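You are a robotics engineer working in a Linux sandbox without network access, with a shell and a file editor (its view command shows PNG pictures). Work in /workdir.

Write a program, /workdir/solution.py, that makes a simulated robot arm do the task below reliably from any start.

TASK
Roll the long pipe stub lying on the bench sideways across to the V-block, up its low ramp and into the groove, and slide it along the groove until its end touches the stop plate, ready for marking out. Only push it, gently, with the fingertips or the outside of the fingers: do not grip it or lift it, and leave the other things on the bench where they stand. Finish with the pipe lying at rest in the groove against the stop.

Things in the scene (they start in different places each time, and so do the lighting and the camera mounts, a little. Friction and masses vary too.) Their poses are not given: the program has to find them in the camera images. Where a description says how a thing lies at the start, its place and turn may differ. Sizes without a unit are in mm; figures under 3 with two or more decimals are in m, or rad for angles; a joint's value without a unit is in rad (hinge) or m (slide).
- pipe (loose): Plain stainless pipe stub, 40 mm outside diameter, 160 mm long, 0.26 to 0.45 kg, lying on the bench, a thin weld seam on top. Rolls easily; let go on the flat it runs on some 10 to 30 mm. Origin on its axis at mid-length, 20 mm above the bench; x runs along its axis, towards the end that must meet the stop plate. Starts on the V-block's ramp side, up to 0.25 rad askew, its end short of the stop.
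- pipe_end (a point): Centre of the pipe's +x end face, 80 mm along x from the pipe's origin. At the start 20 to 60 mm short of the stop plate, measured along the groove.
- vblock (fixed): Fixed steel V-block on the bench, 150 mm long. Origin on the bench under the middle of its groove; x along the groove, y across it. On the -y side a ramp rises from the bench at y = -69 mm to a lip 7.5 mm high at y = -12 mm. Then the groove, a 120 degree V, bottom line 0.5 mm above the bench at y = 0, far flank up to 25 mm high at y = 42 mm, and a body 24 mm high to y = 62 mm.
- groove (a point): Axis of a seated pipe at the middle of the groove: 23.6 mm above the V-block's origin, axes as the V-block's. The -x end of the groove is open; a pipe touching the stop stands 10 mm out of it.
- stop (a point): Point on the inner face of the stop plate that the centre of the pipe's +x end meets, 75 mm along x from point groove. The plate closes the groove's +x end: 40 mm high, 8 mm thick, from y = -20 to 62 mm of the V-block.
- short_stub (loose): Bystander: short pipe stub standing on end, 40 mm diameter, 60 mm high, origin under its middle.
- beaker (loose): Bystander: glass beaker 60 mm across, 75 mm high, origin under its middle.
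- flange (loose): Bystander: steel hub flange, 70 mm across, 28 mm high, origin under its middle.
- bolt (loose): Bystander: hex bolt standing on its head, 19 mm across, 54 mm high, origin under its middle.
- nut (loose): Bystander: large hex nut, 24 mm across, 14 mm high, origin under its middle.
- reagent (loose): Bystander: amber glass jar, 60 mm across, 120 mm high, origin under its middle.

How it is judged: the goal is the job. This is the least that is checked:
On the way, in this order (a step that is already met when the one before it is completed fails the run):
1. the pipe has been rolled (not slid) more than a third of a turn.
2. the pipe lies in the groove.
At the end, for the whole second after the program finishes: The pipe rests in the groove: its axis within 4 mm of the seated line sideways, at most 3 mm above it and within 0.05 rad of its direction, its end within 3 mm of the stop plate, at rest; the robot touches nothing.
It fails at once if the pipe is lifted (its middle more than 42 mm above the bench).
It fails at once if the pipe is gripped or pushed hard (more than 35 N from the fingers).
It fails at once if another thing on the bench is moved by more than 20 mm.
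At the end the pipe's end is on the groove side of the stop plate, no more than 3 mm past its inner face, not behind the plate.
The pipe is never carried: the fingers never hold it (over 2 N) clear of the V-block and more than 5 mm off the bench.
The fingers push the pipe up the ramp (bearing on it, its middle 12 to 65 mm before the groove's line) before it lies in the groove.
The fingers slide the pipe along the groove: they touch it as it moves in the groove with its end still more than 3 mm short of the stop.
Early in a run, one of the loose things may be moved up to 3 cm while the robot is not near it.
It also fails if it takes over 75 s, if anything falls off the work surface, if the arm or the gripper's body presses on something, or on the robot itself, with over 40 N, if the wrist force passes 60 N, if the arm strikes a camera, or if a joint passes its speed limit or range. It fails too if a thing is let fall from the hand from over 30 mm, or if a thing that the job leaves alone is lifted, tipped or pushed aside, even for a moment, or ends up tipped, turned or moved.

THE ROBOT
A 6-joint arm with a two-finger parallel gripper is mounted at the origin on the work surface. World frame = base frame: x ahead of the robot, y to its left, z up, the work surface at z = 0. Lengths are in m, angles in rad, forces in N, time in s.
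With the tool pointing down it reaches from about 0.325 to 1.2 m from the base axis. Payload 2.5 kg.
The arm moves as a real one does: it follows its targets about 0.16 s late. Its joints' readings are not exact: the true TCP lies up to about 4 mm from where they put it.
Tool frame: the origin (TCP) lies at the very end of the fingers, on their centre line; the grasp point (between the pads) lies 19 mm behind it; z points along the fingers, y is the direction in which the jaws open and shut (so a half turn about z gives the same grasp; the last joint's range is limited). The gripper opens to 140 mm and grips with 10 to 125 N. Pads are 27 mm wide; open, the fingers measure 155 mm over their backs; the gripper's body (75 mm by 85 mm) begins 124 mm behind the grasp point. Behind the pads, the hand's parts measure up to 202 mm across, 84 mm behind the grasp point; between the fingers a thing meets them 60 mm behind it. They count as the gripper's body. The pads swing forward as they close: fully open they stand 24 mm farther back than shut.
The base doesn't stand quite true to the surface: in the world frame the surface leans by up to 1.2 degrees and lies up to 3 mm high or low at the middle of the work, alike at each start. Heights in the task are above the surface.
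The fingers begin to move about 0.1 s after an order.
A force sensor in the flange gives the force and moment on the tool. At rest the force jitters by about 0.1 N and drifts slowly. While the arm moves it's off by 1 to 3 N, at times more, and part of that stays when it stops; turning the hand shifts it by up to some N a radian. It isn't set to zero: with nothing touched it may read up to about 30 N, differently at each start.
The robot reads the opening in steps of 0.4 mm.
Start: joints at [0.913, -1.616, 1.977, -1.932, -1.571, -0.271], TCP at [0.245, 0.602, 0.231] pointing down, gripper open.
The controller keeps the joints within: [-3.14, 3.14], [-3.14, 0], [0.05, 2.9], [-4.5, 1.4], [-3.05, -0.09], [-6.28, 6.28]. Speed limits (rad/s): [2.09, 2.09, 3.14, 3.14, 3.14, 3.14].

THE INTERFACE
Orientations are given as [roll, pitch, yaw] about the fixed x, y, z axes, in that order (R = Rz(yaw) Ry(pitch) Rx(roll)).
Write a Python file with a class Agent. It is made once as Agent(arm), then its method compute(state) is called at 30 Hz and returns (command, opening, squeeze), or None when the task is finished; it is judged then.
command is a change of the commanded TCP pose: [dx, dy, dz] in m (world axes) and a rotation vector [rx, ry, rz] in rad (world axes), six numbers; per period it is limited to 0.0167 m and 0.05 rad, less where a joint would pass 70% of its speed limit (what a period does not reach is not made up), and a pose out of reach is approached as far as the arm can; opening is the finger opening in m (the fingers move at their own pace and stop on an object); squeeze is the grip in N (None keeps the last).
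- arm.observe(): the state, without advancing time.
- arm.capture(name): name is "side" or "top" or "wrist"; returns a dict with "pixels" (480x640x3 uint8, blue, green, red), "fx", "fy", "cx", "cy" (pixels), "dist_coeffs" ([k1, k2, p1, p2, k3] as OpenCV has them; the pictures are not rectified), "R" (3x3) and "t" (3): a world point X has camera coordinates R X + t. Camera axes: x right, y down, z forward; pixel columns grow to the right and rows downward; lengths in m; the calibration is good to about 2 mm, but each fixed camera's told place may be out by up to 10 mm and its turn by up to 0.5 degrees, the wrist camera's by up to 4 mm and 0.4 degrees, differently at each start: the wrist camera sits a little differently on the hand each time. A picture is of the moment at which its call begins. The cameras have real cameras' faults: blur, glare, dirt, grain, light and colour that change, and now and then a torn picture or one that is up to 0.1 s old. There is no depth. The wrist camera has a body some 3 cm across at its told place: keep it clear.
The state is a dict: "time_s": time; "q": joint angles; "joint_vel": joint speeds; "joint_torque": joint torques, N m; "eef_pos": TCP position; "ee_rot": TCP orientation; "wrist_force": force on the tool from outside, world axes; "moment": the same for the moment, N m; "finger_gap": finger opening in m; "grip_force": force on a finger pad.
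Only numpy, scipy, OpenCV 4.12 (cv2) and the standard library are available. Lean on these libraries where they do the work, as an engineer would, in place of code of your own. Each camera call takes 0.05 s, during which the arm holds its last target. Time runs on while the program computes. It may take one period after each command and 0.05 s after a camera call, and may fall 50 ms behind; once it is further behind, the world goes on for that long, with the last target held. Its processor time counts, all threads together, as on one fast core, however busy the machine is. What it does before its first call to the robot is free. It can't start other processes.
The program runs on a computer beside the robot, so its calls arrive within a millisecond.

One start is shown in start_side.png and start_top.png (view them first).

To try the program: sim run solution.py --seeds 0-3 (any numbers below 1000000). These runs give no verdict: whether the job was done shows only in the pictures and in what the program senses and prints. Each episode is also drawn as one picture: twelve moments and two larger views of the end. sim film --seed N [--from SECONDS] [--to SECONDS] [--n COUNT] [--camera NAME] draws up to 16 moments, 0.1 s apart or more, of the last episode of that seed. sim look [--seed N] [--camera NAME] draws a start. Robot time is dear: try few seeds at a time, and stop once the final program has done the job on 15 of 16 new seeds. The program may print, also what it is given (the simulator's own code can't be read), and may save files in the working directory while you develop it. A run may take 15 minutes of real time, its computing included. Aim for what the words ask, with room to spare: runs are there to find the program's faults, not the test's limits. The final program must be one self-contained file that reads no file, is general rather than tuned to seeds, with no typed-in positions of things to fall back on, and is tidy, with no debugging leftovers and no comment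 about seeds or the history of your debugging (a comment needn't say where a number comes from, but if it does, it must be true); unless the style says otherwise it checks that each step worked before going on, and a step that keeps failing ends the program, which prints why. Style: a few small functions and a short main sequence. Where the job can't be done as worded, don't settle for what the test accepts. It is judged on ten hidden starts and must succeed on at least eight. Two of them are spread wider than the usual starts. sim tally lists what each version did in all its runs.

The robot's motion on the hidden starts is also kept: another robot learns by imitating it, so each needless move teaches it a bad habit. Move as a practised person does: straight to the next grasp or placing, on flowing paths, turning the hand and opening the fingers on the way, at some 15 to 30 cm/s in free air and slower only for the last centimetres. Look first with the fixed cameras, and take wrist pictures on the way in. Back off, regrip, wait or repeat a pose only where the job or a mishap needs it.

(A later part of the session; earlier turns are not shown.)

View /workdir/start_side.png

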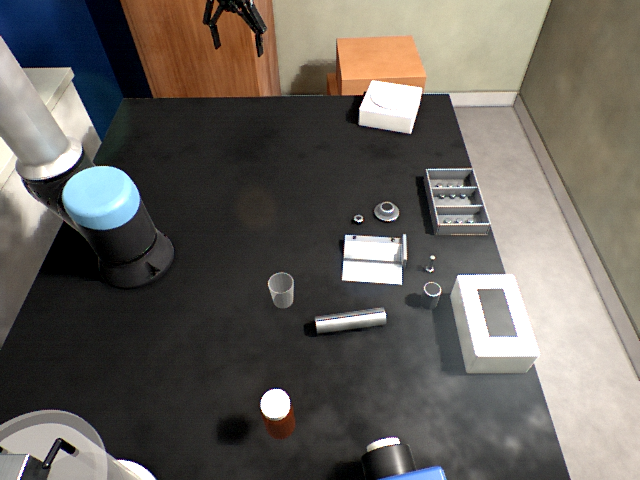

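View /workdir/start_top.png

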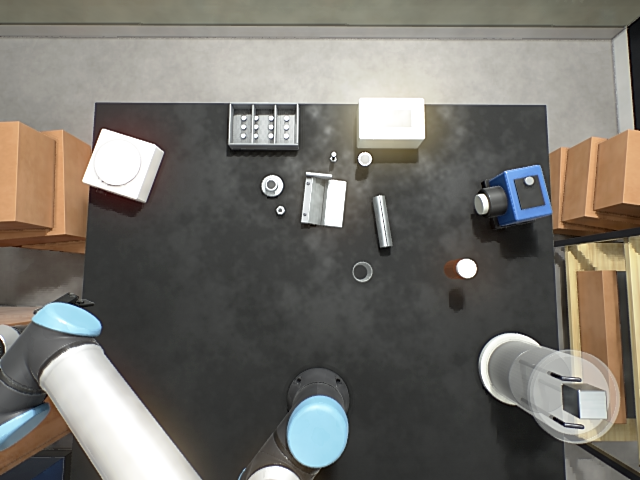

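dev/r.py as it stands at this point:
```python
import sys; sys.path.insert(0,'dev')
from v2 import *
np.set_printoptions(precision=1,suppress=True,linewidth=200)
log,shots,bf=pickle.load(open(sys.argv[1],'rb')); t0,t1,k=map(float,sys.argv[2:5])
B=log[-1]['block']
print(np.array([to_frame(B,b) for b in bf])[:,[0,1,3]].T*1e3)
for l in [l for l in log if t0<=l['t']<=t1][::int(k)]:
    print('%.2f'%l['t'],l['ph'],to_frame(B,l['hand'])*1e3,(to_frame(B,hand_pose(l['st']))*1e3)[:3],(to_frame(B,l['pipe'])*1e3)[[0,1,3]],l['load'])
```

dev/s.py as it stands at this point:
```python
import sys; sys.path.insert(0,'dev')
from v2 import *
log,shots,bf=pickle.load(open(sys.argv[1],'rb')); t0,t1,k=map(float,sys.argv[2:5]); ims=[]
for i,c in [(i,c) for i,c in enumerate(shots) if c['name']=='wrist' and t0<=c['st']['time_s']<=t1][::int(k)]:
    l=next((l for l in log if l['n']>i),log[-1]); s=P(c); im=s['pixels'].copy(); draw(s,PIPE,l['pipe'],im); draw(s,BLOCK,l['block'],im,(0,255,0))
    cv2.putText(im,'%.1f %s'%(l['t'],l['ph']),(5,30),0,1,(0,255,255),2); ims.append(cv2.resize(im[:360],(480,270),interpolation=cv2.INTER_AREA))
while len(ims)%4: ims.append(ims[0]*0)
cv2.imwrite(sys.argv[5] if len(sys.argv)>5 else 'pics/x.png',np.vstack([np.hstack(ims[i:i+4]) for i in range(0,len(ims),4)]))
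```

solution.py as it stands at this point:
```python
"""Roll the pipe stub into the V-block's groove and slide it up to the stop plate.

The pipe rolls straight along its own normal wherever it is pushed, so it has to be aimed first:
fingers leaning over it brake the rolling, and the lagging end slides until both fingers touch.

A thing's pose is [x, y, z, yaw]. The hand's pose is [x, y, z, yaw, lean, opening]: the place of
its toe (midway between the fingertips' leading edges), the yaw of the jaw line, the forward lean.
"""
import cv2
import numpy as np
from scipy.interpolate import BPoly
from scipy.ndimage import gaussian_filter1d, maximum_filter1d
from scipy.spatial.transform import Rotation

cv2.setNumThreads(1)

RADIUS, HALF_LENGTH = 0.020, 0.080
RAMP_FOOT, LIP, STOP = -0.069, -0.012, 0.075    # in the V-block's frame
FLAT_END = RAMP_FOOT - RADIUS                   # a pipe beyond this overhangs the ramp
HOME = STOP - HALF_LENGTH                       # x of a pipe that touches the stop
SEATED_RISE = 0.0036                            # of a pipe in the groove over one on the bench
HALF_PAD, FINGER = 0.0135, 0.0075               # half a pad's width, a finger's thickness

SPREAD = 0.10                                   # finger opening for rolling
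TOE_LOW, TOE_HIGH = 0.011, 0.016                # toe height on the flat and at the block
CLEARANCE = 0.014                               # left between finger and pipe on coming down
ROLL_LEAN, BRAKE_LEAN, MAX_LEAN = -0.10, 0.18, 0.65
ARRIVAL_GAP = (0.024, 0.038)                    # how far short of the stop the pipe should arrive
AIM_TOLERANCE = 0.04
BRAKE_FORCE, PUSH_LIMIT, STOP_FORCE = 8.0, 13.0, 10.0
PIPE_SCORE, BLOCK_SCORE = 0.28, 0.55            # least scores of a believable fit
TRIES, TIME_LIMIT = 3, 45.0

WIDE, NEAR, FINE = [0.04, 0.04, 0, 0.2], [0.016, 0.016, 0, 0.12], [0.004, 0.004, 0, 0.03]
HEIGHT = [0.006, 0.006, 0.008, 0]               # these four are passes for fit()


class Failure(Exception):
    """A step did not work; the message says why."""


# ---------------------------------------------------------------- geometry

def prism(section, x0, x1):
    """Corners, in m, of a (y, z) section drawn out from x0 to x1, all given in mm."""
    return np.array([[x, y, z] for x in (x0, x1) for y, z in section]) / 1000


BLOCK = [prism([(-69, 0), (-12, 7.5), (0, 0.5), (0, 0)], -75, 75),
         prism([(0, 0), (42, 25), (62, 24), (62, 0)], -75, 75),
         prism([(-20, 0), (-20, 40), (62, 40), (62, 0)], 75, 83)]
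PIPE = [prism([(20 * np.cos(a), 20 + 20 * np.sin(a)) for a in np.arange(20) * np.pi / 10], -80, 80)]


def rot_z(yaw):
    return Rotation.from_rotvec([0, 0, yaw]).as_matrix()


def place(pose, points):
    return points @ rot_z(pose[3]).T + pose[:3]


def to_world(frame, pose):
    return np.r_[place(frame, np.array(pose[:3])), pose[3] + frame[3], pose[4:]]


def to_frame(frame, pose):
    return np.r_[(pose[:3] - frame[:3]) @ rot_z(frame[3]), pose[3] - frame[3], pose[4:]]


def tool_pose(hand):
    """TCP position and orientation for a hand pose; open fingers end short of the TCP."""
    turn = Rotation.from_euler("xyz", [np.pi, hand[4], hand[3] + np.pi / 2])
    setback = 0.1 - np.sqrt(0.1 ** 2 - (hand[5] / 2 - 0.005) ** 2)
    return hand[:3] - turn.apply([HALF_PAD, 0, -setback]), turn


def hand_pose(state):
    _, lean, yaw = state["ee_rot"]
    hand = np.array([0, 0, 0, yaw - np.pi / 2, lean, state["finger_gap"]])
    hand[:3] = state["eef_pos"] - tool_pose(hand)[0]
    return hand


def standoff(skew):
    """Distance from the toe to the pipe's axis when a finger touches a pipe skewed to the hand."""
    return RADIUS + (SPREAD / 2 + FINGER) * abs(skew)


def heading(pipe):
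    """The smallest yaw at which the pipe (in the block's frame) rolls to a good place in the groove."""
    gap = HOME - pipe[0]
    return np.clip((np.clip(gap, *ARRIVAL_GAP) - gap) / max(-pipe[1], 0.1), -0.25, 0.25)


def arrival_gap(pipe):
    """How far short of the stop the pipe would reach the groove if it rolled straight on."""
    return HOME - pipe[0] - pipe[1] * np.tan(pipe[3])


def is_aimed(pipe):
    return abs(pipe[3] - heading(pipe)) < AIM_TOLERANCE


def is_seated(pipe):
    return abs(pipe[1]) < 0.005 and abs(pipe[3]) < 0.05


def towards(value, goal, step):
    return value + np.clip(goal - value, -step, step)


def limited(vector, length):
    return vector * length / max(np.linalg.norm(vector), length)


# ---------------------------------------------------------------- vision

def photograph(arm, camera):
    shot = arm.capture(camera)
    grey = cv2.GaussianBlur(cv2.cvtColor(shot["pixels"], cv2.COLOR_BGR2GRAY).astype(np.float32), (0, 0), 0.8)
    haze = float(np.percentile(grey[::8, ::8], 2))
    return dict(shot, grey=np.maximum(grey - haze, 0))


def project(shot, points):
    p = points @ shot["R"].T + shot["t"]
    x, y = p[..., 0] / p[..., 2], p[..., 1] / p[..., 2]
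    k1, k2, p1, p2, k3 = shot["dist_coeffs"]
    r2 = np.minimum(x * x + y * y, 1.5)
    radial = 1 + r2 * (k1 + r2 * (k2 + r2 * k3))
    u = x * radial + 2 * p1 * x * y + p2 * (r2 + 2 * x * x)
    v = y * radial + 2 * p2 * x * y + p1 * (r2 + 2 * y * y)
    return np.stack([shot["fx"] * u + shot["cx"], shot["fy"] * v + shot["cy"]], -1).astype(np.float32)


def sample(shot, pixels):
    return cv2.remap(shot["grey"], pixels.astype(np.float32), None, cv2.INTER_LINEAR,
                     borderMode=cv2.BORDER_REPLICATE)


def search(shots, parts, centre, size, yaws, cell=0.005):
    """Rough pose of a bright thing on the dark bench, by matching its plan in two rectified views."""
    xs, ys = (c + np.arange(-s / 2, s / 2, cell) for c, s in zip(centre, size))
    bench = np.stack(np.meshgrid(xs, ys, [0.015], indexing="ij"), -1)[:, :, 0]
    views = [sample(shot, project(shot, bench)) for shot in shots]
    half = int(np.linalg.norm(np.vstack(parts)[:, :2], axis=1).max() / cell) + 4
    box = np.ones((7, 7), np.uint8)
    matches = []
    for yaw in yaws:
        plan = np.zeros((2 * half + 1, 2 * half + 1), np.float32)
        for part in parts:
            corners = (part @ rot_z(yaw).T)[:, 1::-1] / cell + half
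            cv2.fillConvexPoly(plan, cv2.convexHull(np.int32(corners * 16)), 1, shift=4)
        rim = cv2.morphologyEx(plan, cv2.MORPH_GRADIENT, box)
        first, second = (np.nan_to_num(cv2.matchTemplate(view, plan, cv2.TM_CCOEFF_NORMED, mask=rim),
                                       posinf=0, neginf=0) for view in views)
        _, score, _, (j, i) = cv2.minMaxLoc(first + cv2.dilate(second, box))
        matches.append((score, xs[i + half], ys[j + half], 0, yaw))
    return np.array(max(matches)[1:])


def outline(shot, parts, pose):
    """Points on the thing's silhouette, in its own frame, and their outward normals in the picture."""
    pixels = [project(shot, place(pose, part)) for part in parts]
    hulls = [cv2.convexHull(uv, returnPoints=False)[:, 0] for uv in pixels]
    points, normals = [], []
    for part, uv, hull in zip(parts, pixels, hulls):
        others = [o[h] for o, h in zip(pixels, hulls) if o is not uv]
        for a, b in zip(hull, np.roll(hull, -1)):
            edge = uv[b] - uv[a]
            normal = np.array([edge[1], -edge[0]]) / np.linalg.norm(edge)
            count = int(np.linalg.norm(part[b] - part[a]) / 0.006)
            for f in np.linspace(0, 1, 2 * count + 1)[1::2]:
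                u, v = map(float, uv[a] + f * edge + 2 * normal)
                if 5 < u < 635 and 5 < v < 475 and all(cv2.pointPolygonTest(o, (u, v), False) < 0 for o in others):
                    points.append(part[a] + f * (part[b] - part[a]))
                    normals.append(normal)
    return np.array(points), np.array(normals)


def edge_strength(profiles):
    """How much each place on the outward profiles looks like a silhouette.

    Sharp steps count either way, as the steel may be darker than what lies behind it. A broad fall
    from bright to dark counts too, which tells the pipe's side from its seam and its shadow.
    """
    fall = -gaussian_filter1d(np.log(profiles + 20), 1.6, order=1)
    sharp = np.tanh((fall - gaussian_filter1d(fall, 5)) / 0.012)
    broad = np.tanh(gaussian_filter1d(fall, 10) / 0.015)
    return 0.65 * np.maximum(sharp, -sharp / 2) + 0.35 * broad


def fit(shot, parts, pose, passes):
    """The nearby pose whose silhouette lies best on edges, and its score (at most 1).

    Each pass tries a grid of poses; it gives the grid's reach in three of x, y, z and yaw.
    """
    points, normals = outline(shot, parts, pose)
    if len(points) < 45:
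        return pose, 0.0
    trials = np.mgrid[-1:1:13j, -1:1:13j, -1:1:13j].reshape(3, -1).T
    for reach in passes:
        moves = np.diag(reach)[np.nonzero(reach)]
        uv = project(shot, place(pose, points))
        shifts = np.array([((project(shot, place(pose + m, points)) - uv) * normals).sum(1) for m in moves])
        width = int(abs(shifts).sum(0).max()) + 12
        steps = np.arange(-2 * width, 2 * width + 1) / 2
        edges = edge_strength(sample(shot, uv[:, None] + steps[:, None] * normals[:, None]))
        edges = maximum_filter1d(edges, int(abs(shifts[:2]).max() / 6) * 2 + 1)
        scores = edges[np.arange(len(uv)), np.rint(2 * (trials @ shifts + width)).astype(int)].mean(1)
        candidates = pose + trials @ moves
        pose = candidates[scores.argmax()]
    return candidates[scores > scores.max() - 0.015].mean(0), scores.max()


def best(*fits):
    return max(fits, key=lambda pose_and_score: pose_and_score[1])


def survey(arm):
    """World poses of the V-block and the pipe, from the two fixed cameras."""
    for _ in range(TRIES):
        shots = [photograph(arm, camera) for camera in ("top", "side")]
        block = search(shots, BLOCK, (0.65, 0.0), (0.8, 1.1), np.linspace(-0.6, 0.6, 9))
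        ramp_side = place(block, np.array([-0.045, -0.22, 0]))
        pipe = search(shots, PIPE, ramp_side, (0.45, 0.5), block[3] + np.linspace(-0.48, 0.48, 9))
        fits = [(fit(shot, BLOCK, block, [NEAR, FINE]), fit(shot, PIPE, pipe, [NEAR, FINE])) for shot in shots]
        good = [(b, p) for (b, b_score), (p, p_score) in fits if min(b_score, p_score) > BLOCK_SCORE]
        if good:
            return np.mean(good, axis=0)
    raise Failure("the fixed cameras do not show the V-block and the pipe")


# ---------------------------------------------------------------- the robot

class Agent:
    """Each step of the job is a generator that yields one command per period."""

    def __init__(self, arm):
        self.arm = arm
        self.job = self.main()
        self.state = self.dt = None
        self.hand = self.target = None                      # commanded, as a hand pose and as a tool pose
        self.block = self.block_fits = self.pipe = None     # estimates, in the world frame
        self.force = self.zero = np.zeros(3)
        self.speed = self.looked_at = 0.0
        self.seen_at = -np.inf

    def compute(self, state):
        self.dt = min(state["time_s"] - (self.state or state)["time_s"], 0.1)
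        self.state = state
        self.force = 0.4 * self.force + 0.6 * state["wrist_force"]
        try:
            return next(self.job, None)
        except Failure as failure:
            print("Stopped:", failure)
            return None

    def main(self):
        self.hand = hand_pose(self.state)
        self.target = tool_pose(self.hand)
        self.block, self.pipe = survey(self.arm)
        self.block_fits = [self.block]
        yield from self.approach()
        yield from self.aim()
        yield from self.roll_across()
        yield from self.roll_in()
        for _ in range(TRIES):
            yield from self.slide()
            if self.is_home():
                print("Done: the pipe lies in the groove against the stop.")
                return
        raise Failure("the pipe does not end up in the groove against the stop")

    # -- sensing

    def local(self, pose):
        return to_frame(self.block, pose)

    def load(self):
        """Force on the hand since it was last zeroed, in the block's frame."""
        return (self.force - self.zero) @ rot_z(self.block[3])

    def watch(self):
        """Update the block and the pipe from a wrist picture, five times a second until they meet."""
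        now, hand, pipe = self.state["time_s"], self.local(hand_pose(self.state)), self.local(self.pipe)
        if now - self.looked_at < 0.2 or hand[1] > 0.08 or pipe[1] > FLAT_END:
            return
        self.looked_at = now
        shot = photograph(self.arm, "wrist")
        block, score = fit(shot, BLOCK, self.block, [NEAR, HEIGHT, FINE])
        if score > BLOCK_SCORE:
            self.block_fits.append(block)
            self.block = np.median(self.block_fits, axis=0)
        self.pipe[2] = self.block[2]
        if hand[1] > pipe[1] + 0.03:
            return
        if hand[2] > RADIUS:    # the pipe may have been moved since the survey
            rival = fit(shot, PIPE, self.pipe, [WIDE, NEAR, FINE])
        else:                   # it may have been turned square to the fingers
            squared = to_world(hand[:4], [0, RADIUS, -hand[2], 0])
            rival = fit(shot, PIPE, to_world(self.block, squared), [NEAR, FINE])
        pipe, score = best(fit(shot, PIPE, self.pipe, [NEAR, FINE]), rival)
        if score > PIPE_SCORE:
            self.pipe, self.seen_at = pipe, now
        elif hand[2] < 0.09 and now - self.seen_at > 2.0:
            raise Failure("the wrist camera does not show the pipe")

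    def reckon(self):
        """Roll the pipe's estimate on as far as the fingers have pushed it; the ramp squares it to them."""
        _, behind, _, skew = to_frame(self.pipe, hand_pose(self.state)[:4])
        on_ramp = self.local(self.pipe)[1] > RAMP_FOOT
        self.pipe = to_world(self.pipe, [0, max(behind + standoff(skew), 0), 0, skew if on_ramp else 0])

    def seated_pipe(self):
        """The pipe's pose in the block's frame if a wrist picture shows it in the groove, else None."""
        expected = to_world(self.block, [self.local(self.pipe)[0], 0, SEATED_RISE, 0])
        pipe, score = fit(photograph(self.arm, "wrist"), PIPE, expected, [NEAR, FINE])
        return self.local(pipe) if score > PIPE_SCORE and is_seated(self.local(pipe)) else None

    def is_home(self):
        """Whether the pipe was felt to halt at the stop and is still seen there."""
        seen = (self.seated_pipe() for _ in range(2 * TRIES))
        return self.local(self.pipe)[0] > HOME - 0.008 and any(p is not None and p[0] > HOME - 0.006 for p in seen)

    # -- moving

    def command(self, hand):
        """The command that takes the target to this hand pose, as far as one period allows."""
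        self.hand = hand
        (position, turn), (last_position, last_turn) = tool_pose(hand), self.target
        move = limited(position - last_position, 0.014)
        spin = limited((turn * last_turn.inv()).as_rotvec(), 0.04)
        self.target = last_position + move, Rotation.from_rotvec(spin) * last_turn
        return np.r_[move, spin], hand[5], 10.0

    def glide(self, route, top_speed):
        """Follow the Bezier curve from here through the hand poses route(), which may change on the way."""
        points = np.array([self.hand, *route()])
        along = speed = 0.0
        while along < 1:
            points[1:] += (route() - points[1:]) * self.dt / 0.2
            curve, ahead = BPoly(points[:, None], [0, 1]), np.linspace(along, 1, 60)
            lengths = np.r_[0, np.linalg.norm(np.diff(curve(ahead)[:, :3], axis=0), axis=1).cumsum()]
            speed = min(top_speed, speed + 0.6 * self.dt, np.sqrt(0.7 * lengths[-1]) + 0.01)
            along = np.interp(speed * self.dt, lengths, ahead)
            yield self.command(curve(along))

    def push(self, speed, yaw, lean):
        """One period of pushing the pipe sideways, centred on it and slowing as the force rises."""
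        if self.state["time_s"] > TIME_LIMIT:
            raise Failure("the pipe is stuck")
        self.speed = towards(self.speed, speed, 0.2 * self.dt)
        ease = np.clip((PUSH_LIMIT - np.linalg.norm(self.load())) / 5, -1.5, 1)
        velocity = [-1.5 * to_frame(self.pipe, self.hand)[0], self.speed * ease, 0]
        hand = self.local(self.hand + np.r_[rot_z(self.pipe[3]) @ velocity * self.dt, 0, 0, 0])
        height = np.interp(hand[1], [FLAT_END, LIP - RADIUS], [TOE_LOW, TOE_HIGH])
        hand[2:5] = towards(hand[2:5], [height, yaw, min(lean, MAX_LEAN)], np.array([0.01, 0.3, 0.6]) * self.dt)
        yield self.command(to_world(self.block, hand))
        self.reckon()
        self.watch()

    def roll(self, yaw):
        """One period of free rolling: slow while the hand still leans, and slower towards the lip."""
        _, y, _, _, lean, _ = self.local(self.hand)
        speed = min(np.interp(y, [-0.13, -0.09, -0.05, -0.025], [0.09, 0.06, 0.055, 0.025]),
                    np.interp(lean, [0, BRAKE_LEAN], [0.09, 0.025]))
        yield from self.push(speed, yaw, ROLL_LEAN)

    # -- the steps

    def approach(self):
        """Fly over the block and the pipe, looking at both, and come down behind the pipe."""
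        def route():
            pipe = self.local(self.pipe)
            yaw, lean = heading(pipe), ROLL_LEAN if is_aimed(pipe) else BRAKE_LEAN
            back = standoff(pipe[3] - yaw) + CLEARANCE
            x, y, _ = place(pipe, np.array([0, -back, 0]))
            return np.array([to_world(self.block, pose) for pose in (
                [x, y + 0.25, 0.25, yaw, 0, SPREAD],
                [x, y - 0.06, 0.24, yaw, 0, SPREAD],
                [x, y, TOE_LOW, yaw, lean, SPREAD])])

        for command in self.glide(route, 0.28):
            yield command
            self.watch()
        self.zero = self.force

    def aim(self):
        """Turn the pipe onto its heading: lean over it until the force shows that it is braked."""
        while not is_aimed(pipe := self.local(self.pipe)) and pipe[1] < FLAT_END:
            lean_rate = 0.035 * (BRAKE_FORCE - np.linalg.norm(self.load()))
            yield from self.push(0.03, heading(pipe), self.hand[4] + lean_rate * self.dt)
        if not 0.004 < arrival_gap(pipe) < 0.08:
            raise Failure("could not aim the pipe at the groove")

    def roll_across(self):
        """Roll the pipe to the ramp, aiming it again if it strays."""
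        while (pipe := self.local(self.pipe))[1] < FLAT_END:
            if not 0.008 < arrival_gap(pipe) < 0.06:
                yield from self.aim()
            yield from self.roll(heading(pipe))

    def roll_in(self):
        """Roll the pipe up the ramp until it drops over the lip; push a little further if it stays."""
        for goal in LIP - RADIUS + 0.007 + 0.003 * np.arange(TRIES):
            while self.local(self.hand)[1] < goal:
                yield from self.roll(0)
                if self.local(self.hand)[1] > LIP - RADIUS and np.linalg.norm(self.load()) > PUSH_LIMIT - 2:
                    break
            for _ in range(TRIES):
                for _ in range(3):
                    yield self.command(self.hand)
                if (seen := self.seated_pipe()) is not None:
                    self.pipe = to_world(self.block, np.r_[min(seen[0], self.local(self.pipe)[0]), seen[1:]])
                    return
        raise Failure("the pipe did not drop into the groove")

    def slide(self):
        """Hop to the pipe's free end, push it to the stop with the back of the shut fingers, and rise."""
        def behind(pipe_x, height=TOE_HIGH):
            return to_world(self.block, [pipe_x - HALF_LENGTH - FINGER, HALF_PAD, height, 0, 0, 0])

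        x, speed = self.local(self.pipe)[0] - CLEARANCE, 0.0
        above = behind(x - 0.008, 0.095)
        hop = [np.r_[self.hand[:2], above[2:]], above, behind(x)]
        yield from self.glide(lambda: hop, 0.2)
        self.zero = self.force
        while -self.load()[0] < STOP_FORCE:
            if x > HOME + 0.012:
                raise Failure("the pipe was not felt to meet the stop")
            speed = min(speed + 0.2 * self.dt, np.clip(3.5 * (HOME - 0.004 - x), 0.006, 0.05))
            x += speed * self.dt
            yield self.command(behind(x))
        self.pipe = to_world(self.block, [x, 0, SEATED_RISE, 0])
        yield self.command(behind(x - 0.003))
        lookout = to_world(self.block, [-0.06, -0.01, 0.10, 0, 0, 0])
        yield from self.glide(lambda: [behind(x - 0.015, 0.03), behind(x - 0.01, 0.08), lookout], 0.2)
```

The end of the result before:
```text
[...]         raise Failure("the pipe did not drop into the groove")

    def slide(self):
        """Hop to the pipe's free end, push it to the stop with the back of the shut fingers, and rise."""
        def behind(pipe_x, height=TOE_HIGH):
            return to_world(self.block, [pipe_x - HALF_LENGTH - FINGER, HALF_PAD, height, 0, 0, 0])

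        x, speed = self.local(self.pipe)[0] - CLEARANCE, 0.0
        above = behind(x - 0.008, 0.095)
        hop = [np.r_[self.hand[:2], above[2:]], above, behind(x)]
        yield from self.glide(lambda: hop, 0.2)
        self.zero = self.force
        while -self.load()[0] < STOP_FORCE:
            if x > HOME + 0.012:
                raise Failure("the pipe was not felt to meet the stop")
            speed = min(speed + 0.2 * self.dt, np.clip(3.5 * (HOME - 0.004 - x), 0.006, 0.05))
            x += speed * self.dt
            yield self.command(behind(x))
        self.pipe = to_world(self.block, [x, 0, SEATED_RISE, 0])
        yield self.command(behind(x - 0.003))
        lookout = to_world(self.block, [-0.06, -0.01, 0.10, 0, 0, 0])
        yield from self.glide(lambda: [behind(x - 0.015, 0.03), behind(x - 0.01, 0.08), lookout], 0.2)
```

```bash
cd /workdir; python3 - <<'E'
s=open('solution.py').read()
s=s.replace('''its toe (midway between the fingertips' leading edges), the yaw of the jaw line, the forward lean.''','''its toe (midway between the fingertips' leading edges), the yaw of the line along which the jaws
open, how far the hand leans forward over the pipe, and the finger opening.''')
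a=s.index("    def watch("); b=s.index("    def reckon(")
s=s[:a]+'''    def watch(self):
        """Update the block and the pipe from a wrist picture, several times a second until they meet."""
        now, hand, pipe = self.state["time_s"], self.local(hand_pose(self.state)), self.local(self.pipe)
        if now - self.looked_at < 0.2 or hand[1] > 0.08 or pipe[1] > FLAT_END:
            return
        self.looked_at = now
        shot = photograph(self.arm, "wrist")
        self.track_block(shot)
        if hand[1] < pipe[1] + 0.03:
            self.track_pipe(shot, hand)
        if hand[2] < 0.07 and now - self.seen_at > 2.0:
            raise Failure("the wrist camera does not show the pipe")

    def track_block(self, shot):
        """The median of all fits, so that a late or torn picture does no harm."""
        block, score = fit(shot, BLOCK, self.block, [NEAR, HEIGHT, FINE])
        if score > BLOCK_SCORE:
            self.block_fits.append(block)
            self.block = np.median(self.block_fits, axis=0)
            self.pipe[2] = self.block[2]

    def track_pipe(self, shot, hand):
        """The pipe is where it was, or has been moved since the survey, or is now square to the fingers."""
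        if hand[2] > RADIUS:
            rival = fit(shot, PIPE, self.pipe, [WIDE, NEAR, FINE])
        else:
            squared = to_world(hand[:4], [0, RADIUS, -hand[2], 0])
            rival = fit(shot, PIPE, to_world(self.block, squared), [NEAR, FINE])
        pipe, score = max(fit(shot, PIPE, self.pipe, [NEAR, FINE]), rival, key=lambda result: result[1])
        if score > PIPE_SCORE:
            self.pipe, self.seen_at = pipe, self.looked_at

'''+s[b:]
a=s.index("def best("); b=s.index("def survey"); s=s[:a]+s[b:]
s=s.replace('''WIDE, NEAR, FINE = [0.04''','''# Passes for fit(): how far each one searches in x, y, z and yaw.
WIDE, NEAR, FINE = [0.04''').replace("HEIGHT = [0.006, 0.006, 0.008, 0]               # these four are passes for fit()","HEIGHT = [0.006, 0.006, 0.008, 0]")
open('solution.py','w').write(s)
E
(cat solution.py dev/log.py; cat <<'E'
_s=survey
def survey(arm):
    b,p=_s(arm); return b,p+[-.005,.03,0,0]
E
) > dev/stress1.py; sim run dev/stress1.py --seeds 9,15,16 | grep -v -e printed -e drawn | sed 's/peaks (.*): //'; python3 dev/r.py data/r_583_111.pkl 2.6 4.3 2
```

```text
seed 9: ran (14.48 s, 0.05 s of it while the program computed)
  {'wrist_N': 17.67, 'joint_speed': 0.27}
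    0.0 approach [ -38. -148.    0.  208.] lean 0.00 peak 0.0
    3.9 aim [ -37. -179.    0.  211.] lean 0.19 peak 0.0
    6.2 roll_across [ -38. -163.    0.   27.] lean 0.20 peak 13.4
    7.4 roll_in [-37. -87.   0.  -0.] lean -0.10 peak 9.9
      seat [-37.2   1.3   3.6  -2.5]
    8.9 slide [-37.   1.   4.  -3.] lean -0.10 peak 4.3
      seat [-5.2 -1.4  3.6 -8.2]
    Done: the pipe lies in the groove against the stop.
    13.1 end [-6.  0.  4.  0.] lean 0.00 peak 17.1
    data/r_583_111.pkl 8 z 4.7 desync [ 7. -3.  4.]
    stop contact -2.1 [-12.9  -0.5  10.4]
seed 15: ran (15.77 s, 0.06 s of it while the program computed)
  {'wrist_N': 15.28, 'joint_speed': 0.43}
    0.0 approach [ -52. -227.    0.  -87.] lean 0.00 peak 0.0
    3.6 aim [ -39. -257.    0. -110.] lean 0.11 peak 0.0
    5.6 roll_across [ -36. -211.   -0.  -14.] lean 0.41 peak 8.1
    7.7 roll_in [-38. -87.   0.  -3.] lean -0.10 peak 9.4
      seat None
      seat [-37.5  -0.6   3.6   0.8]
    9.3 slide [-38.  -1.   4.   1.] lean -0.10 peak 3.8
      seat [-5.   0.2  3.6  5.6]
    Done: the pipe lies in the groove against the stop.
    14.4 end [-0.  0.  4.  0.] lean 0.00 peak 15.2
    data/r_546_199.pkl 7 z 6.7 desync [ 6. -6.  5.]
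    stop contact 3.5 [-12.5  -0.2   8.6]
seed 16: ran (24.87 s, 0.05 s of it while the program computed)
  {'wrist_N': 25.98, 'joint_speed': 0.37}
    0.0 approach [ -50. -238.    0.  169.] lean 0.00 peak 0.0
    3.6 aim [ -84. -274.    0.  174.] lean 0.19 peak 0.0
    15.0 roll_in [-83. -89.   0.  -5.] lean 0.31 peak 26.7
      seat None
      seat None
      seat None
      seat None
      seat None
      seat [-72.3   0.9   3.6  -6.9]
    18.1 slide [-82.   1.   4.  -7.] lean -0.10 peak 13.0
      seat [-4.8  1.5  3.6  1.7]
    Done: the pipe lies in the groove against the stop.
    23.5 end [-3.  0.  4.  0.] lean 0.00 peak 14.5
    data/r_493_211.pkl 6 z 7.3 desync [ 8. -6.  6.]
    stop contact 0.1 [-11.8  -0.3   8.1]
3 run
[[-3.   1.1  0.5 -0.4 -0.2  0.4 -0.2  0.1]
 [ 6.9 -0.3  0.4  0.8  0.2 -1.2 -0.8 -0.5]
 [ 1.4 -2.1  0.4  0.1 -0.  -1.3  0.  -2.6]]
2.62 approach [-54.  -65.3 202.6 -40.7  30.9 103.5] [-67.7  -8.4 216.4] [ -40.3 -141.3  209.4] [-3.7 -0.4 -4.7]
2.68 approach [-50.2 -82.5 196.8 -33.9  35.4 102.9] [-63.  -26.1 212.6] [ -40.3 -141.3  209.4] [-4.1  1.1 -3.6]
2.80 approach [ -44.1 -111.8  184.4  -23.3   45.1  102. ] [-55.2 -58.  204. ] [ -40.3 -141.3  209.4] [-2.8 -1.9 -4.9]
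2.87 approach [ -41.1 -127.8  175.5  -17.9   52.   101.6] [-51.7 -73.3 199.2] [ -40.3 -141.3  209.4] [-3.8  0.7 -3.9]
2.98 approach [ -36.7 -153.6  156.9  -10.2   66.7  100.9] [ -44.7 -105.7  185.8] [ -40.3 -141.3  209.4] [-2.7 -1.3 -5.2]
3.05 approach [ -34.7 -166.3  143.6   -6.8   77.   100.6] [ -42.2 -119.6  178.9] [ -40.3 -141.3  209.4] [-4.2 -1.6 -4.6]
3.12 approach [ -32.6 -183.8  128.5   -4.2   88.6  100.4] [ -39.  -135.1  169.2] [ -36.2 -182.9  200.7] [-4.7 -1.  -3.2]
3.23 approach [ -29.5 -213.8   98.7   -1.4  111.5  100.1] [ -35.2 -160.3  147.3] [ -36.2 -182.9  200.7] [-3.2 -0.5 -5.4]
3.30 approach [ -28.6 -222.1   82.2   -0.7  124.4  100.1] [ -33.2 -174.   136. ] [ -36.2 -182.9  200.7] [-3.3 -0.2 -3.9]
3.42 approach [ -27.5 -228.3   55.9   -0.1  144.8  100. ] [ -29.7 -201.6  108.2] [ -37.1 -180.2  224.9] [-3.3 -1.4 -5.8]
3.48 approach [ -27.2 -228.8   43.8   -0.   154.3  100. ] [ -28.8 -212.4   93.3] [ -37.1 -180.2  224.9] [-5.6 -1.9 -5.7]
3.55 approach [ -27.2 -228.1   33.5    0.   162.4  100. ] [ -27.4 -220.6   75.8] [ -37.3 -178.8  210.7] [-4.5 -3.  -6.4]
3.67 approach [ -27.4 -225.6   19.     0.   173.7  100. ] [ -27.5 -226.4   49.5] [ -37.3 -178.8  210.7] [-4.5 -1.7 -7. ]
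3.73 approach [ -27.5 -224.4   13.9    0.   177.7  100. ] [ -27.  -227.2   39.1] [ -37.3 -178.8  210.7] [-4.3 -3.2 -6.2]
3.85 approach [ -27.5 -223.8   11.     0.   180.   100. ] [ -27.5 -225.6   22.4] [ -37.3 -178.8  210.7] [-4.2 -1.6 -6.7]
3.92 aim [ -27.7 -223.2   11.     0.   198.2  100. ] [ -27.6 -224.7   17.3] [ -37.3 -178.8  210.7] [-0.2 -0.2  0.3]
3.98 aim [ -28.  -221.7   11.     0.   216.   100. ] [ -27.6 -224.2   14.1] [ -37.5 -179.   208.5] [0.1 0.3 0.1]
4.10 aim [ -28.8 -218.2   11.     0.   245.4  100. ] [ -27.8 -223.1   11.7] [ -37.5 -179.   208.5] [ 0.1  0.3 -0.3]
4.17 aim [ -29.3 -216.3   11.     0.   261.7  100. ] [ -27.9 -222.    11.4] [ -37.5 -179.   208.5] [-0.2 -0.7  0.9]
4.28 aim [ -30.  -212.9   11.     0.   288.6  100. ] [ -28.8 -218.5   11. ] [ -37.3 -178.7  208.5] [-0.5  0.8  1. ]
```

```bash
cd /workdir; python3 dev/r.py data/r_493_211.pkl 2.8 18.3 6; python3 dev/s.py data/r_493_211.pkl 2.4 18.3 2
```

View /workdir/pics/x.png

```text
[[-4.2  0.7  1.  -0.3 -0.1  0.2]
 [-0.7 -0.6  0.9  0.9  0.5 -1. ]
 [16.   1.2 -1.4  0.6 -4.5 -0.6]]
2.80 approach [ -46.4 -257.1  153.6  -36.9   69.1  100.8] [ -53.4 -207.9  186.2] [ -50.4 -239.9  184.8] [5.4 1.7 5.2]
3.10 approach [ -63.5 -314.2   80.8 -106.8  125.4  100.1] [ -43.6 -271.6  131.2] [ -92.1 -275.7  163.4] [ 5.4 -0.7  4.7]
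3.35 approach [ -78.6 -328.4   32.5 -161.2  163.1  100. ] [ -63.3 -313.3   75.2] [ -92.1 -275.7  163.4] [ 3.7 -2.   5.2]
3.60 approach [ -76.6 -325.8   11.  -154.9  180.   100. ] [ -78.2 -327.1   28.8] [ -83.9 -274.2  174.4] [ 4.5 -2.3  6. ]
3.85 aim [ -73.9 -319.    11.  -109.7  242.6  100. ] [ -76.3 -324.9   12.2] [ -72.8 -272.1  175.1] [ 0.3 -0.5  0.4]
4.10 aim [ -74.  -311.4   11.  -121.4  302.9  100. ] [ -74.2 -317.7   11.1] [ -75.9 -272.2  175.7] [ 0.3  0.5 -0.7]
4.40 aim [ -76.4 -302.7   11.  -155.9  377.2  100. ] [ -73.9 -308.3   11. ] [ -91.5 -274.   170.9] [ 0.2  1.  -0.2]
4.65 aim [ -83.5 -296.3   11.  -226.4  441.   100. ] [ -77.4 -301.4   10.9] [-106.  -266.2  174.1] [0.2 0.3 0.4]
4.90 aim [ -91.3 -290.    11.  -250.   500.1  100. ] [ -84.7 -295.2   11. ] [-111.9 -256.6  159.9] [ 0.3 -0.2  0.3]
5.15 aim [ -96.1 -283.2   11.  -250.   560.3  100. ] [ -92.1 -288.8   11. ] [-108.9 -248.1  149.9] [0.2 0.2 1.7]
5.40 aim [ -99.6 -276.1   11.  -250.   620.4  100. ] [ -96.8 -281.9   11. ] [-110.1 -240.4  149.9] [ 0.5 -0.2  0.7]
5.70 aim [-101.8 -274.1   11.  -250.   610.9  100. ] [ -99.4 -274.1   12.2] [-111.3 -232.3  149.9] [-0.6 -9.2 17.9]
5.95 aim [-102.4 -277.3   11.  -250.   538.   100. ] [-101.3 -276.7   11.2] [-111.4 -231.4  149.9] [-0.3 -0.5  4.3]
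6.20 aim [-104.2 -269.9   11.  -250.   593.1  100. ] [-102.7 -275.8   11.1] [-111.4 -231.4  149.9] [-0.4 -0.7  1.7]
6.45 aim [-104.1 -273.8   11.  -250.   530.2  100. ] [-103.2 -270.8   12.1] [-111.9 -228.5  149.9] [-2.8 -9.6 18.8]
6.70 aim [-105.3 -270.9   11.  -250.   525.3  100. ] [-104.1 -273.7   11.1] [-118.4 -253.5 -151.4] [ 0.3 -0.6  1.2]
7.00 aim [-110.6 -266.5   11.  -250.   529.2  100. ] [-105.5 -268.5   12.3] [-116.5 -240.7 -151.4] [ 2.  -8.5 15.7]
7.25 aim [-113.9 -267.8   11.  -250.   472.6  100. ] [-111.3 -269.1   11.2] [-116.3 -239.6 -151.4] [ 0.6 -1.1  2.7]
7.50 aim [-114.9 -260.    11.  -250.   523.6  100. ] [-113.9 -266.5   11.2] [-116.3 -239.6 -151.4] [-0.8 -2.6  4.6]
7.75 aim [-113.5 -261.7   11.  -250.   470.8  100. ] [-113.7 -261.    11.9] [-106.1 -233.5 -108.4] [-2.7 -7.6 14. ]
8.00 aim [-111.8 -258.4   11.  -250.   452.4  100. ] [-113.  -261.8   11.3] [-106.1 -233.4 -108.4] [-1.3 -2.9  5.1]
8.30 aim [-109.7 -251.7   11.  -250.   454.3  100. ] [-110.6 -256.    11.6] [-104.4 -227.3  -91.6] [-2.5 -5.1  9.1]
8.55 aim [-107.6 -247.9   11.  -250.   433.6  100. ] [-109.  -251.7   11.5] [-100.1 -223.7  -99.6] [-2.8 -5.   7.8]
8.80 aim [-105.4 -242.9   11.  -250.   420.1  100. ] [-106.7 -247.5   11.5] [ -99.6 -219.4  -99.6] [-1.6 -4.6  8. ]
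9.05 aim [-103.7 -236.8   11.  -250.   412.5  100. ] [-104.8 -242.4   11.5] [ -99.1 -214.1  -99.6] [-2.  -4.4  7.5]
9.30 aim [-102.4 -231.3   11.  -250.   401.6  100. ] [-103.  -236.3   11.5] [ -98.5 -207.9  -99.6] [-2.2 -4.7  8.1]
9.60 aim [-101.1 -224.3   11.  -250.   390.5  100. ] [-101.5 -229.3   11.5] [ -97.8 -200.9  -99.6] [-2.4 -4.8  7.6]
9.85 aim [-100.3 -219.2   11.  -250.   376.9  100. ] [-100.5 -223.9   11.5] [ -97.2 -195.4  -99.6] [-1.8 -5.4  7.9]
10.10 aim [ -99.6 -214.3   11.  -250.   362.2  100. ] [ -99.7 -219.1   11.5] [ -96.9 -190.9 -104.6] [-1.6 -5.2  7.9]
10.35 aim [ -98.9 -208.4   11.  -250.   352.9  100. ] [ -99.  -213.7   11.5] [ -96.3 -185.4 -104.6] [-1.7 -5.2  7.4]
10.60 aim [ -98.3 -203.1   11.  -250.   340.1  100. ] [ -98.2 -207.9   11.6] [ -95.7 -179.6 -104.6] [-1.8 -5.6  8.4]
10.90 aim [ -97.7 -198.1   11.  -250.   317.4  100. ] [ -97.4 -201.8   11.6] [ -95.  -173.5 -104.6] [-2. -5.  9.]
11.15 aim [ -97.1 -193.    11.  -250.   303.1  100. ] [ -97.  -197.8   11.6] [ -94.6 -169.5 -104.6] [-1.2 -5.4  7.4]
11.40 aim [ -96.5 -187.2   11.  -250.   293.9  100. ] [ -96.4 -192.7   11.6] [ -94.1 -164.4 -104.6] [-1.1 -5.   7.2]
11.65 aim [ -95.8 -180.9   11.  -250.   286.9  100. ] [ -95.8 -186.6   11.6] [ -93.4 -158.3 -104.6] [-1.3 -5.5  6.4]
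11.90 aim [ -91.6 -175.    11.  -240.   280.2  100. ] [ -94.4 -180.3   11.4] [ -79.9 -171.8  -11.5] [-1.2 -4.   6.4]
12.20 aim [ -86.3 -166.3   11.  -215.   336.8  100. ] [ -89.9 -172.1   11.1] [ -74.2 -146.8 -126.8] [-0.9  0.5  0.9]
12.45 aim [ -81.6 -159.1   11.  -206.9  391.6  100. ] [ -85.5 -165.2   11.1] [ -70.5 -133.1   -7.5] [-0.4  0.2  0.9]
12.70 aim [ -81.1 -151.6   11.  -250.   443.3  100. ] [ -81.2 -158.    11.1] [ -82.8 -126.2   -6.9] [ 0.  -1.8  2.8]
12.95 aim [ -86.1 -151.    11.  -250.   402.9  100. ] [ -80.8 -151.7   11.9] [ -98.2 -117.5   -1.7] [ 1.7 -7.8 13.7]
13.20 aim [ -85.  -144.2   11.  -250.   438.3  100. ] [ -85.7 -149.5   11.1] [ -78.  -137.2  -25.6] [ 0.4 -0.5  1.4]
13.50 aim [ -81.3 -139.1   11.  -245.7  434.6  100. ] [ -83.5 -142.    11.5] [ -70.4 -111.6  -57.6] [-3.  -5.8 10.2]
13.75 aim [ -78.9 -134.5   11.  -250.   428.5  100. ] [ -80.6 -139.1   11.2] [ -74.8 -105.5  -11. ] [-0.7 -1.5  3.2]
14.00 aim [ -79.9 -130.8   11.  -250.   417.8  100. ] [ -78.3 -133.9   11.5] [ -81.3 -106.9 -140.9] [-2.7 -7.8 12.2]
14.25 aim [ -83.7 -132.3   11.  -250.   367.2  100. ] [ -79.5 -132.    11.7] [-92.1 -98.  -15. ] [ 2.2 -1.3  4.9]
14.50 aim [ -82.6 -124.9   11.  -250.   427.2  100. ] [ -83.3 -130.7   11.1] [ -79.1 -121.1    5.5] [-0.8  0.   1.1]
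14.80 aim [ -81.9 -122.4   11.  -250.   393.   100. ] [ -81.5 -123.4   11.5] [ -78.7  -97.2 -140.4] [-2.8 -7.  11.8]
15.05 roll_in [ -82.2 -121.1   11.  -215.   294.   100. ] [ -81.5 -123.1   11.4] [-82.6 -88.9  -5.3] [ 0.4 -3.5  6.2]
15.25 roll_in [ -82.4 -119.1   11.  -155.   174.   100. ] [ -81.7 -121.2   11.3] [-82.6 -88.9  -5.3] [-0.6 -6.4 10.7]
15.45 roll_in [ -82.4 -111.1   11.   -95.    54.   100. ] [ -82.6 -118.5   10.9] [-82.6 -88.9  -5.3] [ 0.4 -0.7  1.3]
15.65 roll_in [-82.5 -97.1  11.  -35.  -66.  100. ] [ -82.9 -109.6   10.6] [-82.6 -84.6  -5.3] [0.8 0.4 1.4]
15.85 roll_in [ -82.4  -84.8   11.4    0.  -100.   100. ] [-82.8 -96.5  10.7] [-82.6 -75.   -5.3] [ 0.5  0.6 -1.9]
16.05 roll_in [ -82.4  -73.    12.4    0.  -100.   100. ] [-82.4 -84.2  11.5] [-82.5 -64.1  -4. ] [ 1.5 -0.2 -0.7]
16.25 roll_in [ -82.4  -61.6   13.4    0.  -100.   100. ] [-82.2 -72.5  12.6] [-82.5 -52.5  -0.4] [ 1.1 -0.8 -0.3]
16.45 roll_in [ -82.4  -50.4   14.4    0.  -100.   100. ] [-82.2 -61.   13.6] [-82.5 -41.   -0.1] [ 1.4  0.1 -0.2]
16.65 roll_in [ -82.5  -40.4   15.3    0.  -100.   100. ] [-82.2 -49.9  14.6] [-82.5 -29.9  -0.1] [ 1.7 -0.4 -0.3]
16.85 roll_in [ -82.5  -32.5   16.     0.  -100.   100. ] [-82.3 -40.2  15.4] [-82.5 -20.2  -0. ] [ 1.3 -1.2  0.3]
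17.05 roll_in [ -82.5  -26.3   16.     0.  -100.   100. ] [-82.3 -32.4  16. ] [-82.5 -12.4  -0.1] [ 1.1 -0.3 -0.6]
17.25 roll_in [ -82.5  -24.6   16.     0.  -100.   100. ] [-82.4 -26.4  16. ] [-82.5  -9.1  -0.1] [ 0.9  1.4 -0.9]
17.55 roll_in [ -82.5  -23.8   16.     0.  -100.   100. ] [-82.5 -24.7  16. ] [-82.5  -9.1  -0.1] [ 1.   1.7 -0.9]
17.85 roll_in [ -82.5  -21.7   16.     0.  -100.   100. ] [-82.5 -22.3  16. ] [-82.5  -4.6   0. ] [ 1.1  1.7 -1.5]
18.15 slide [-82.7 -21.6  22.5  -0.  -91.7  91.7] [-82.5 -21.7  16. ] [-82.5   0.9  -6.9] [ 1.1  1.3 -1.3]
```

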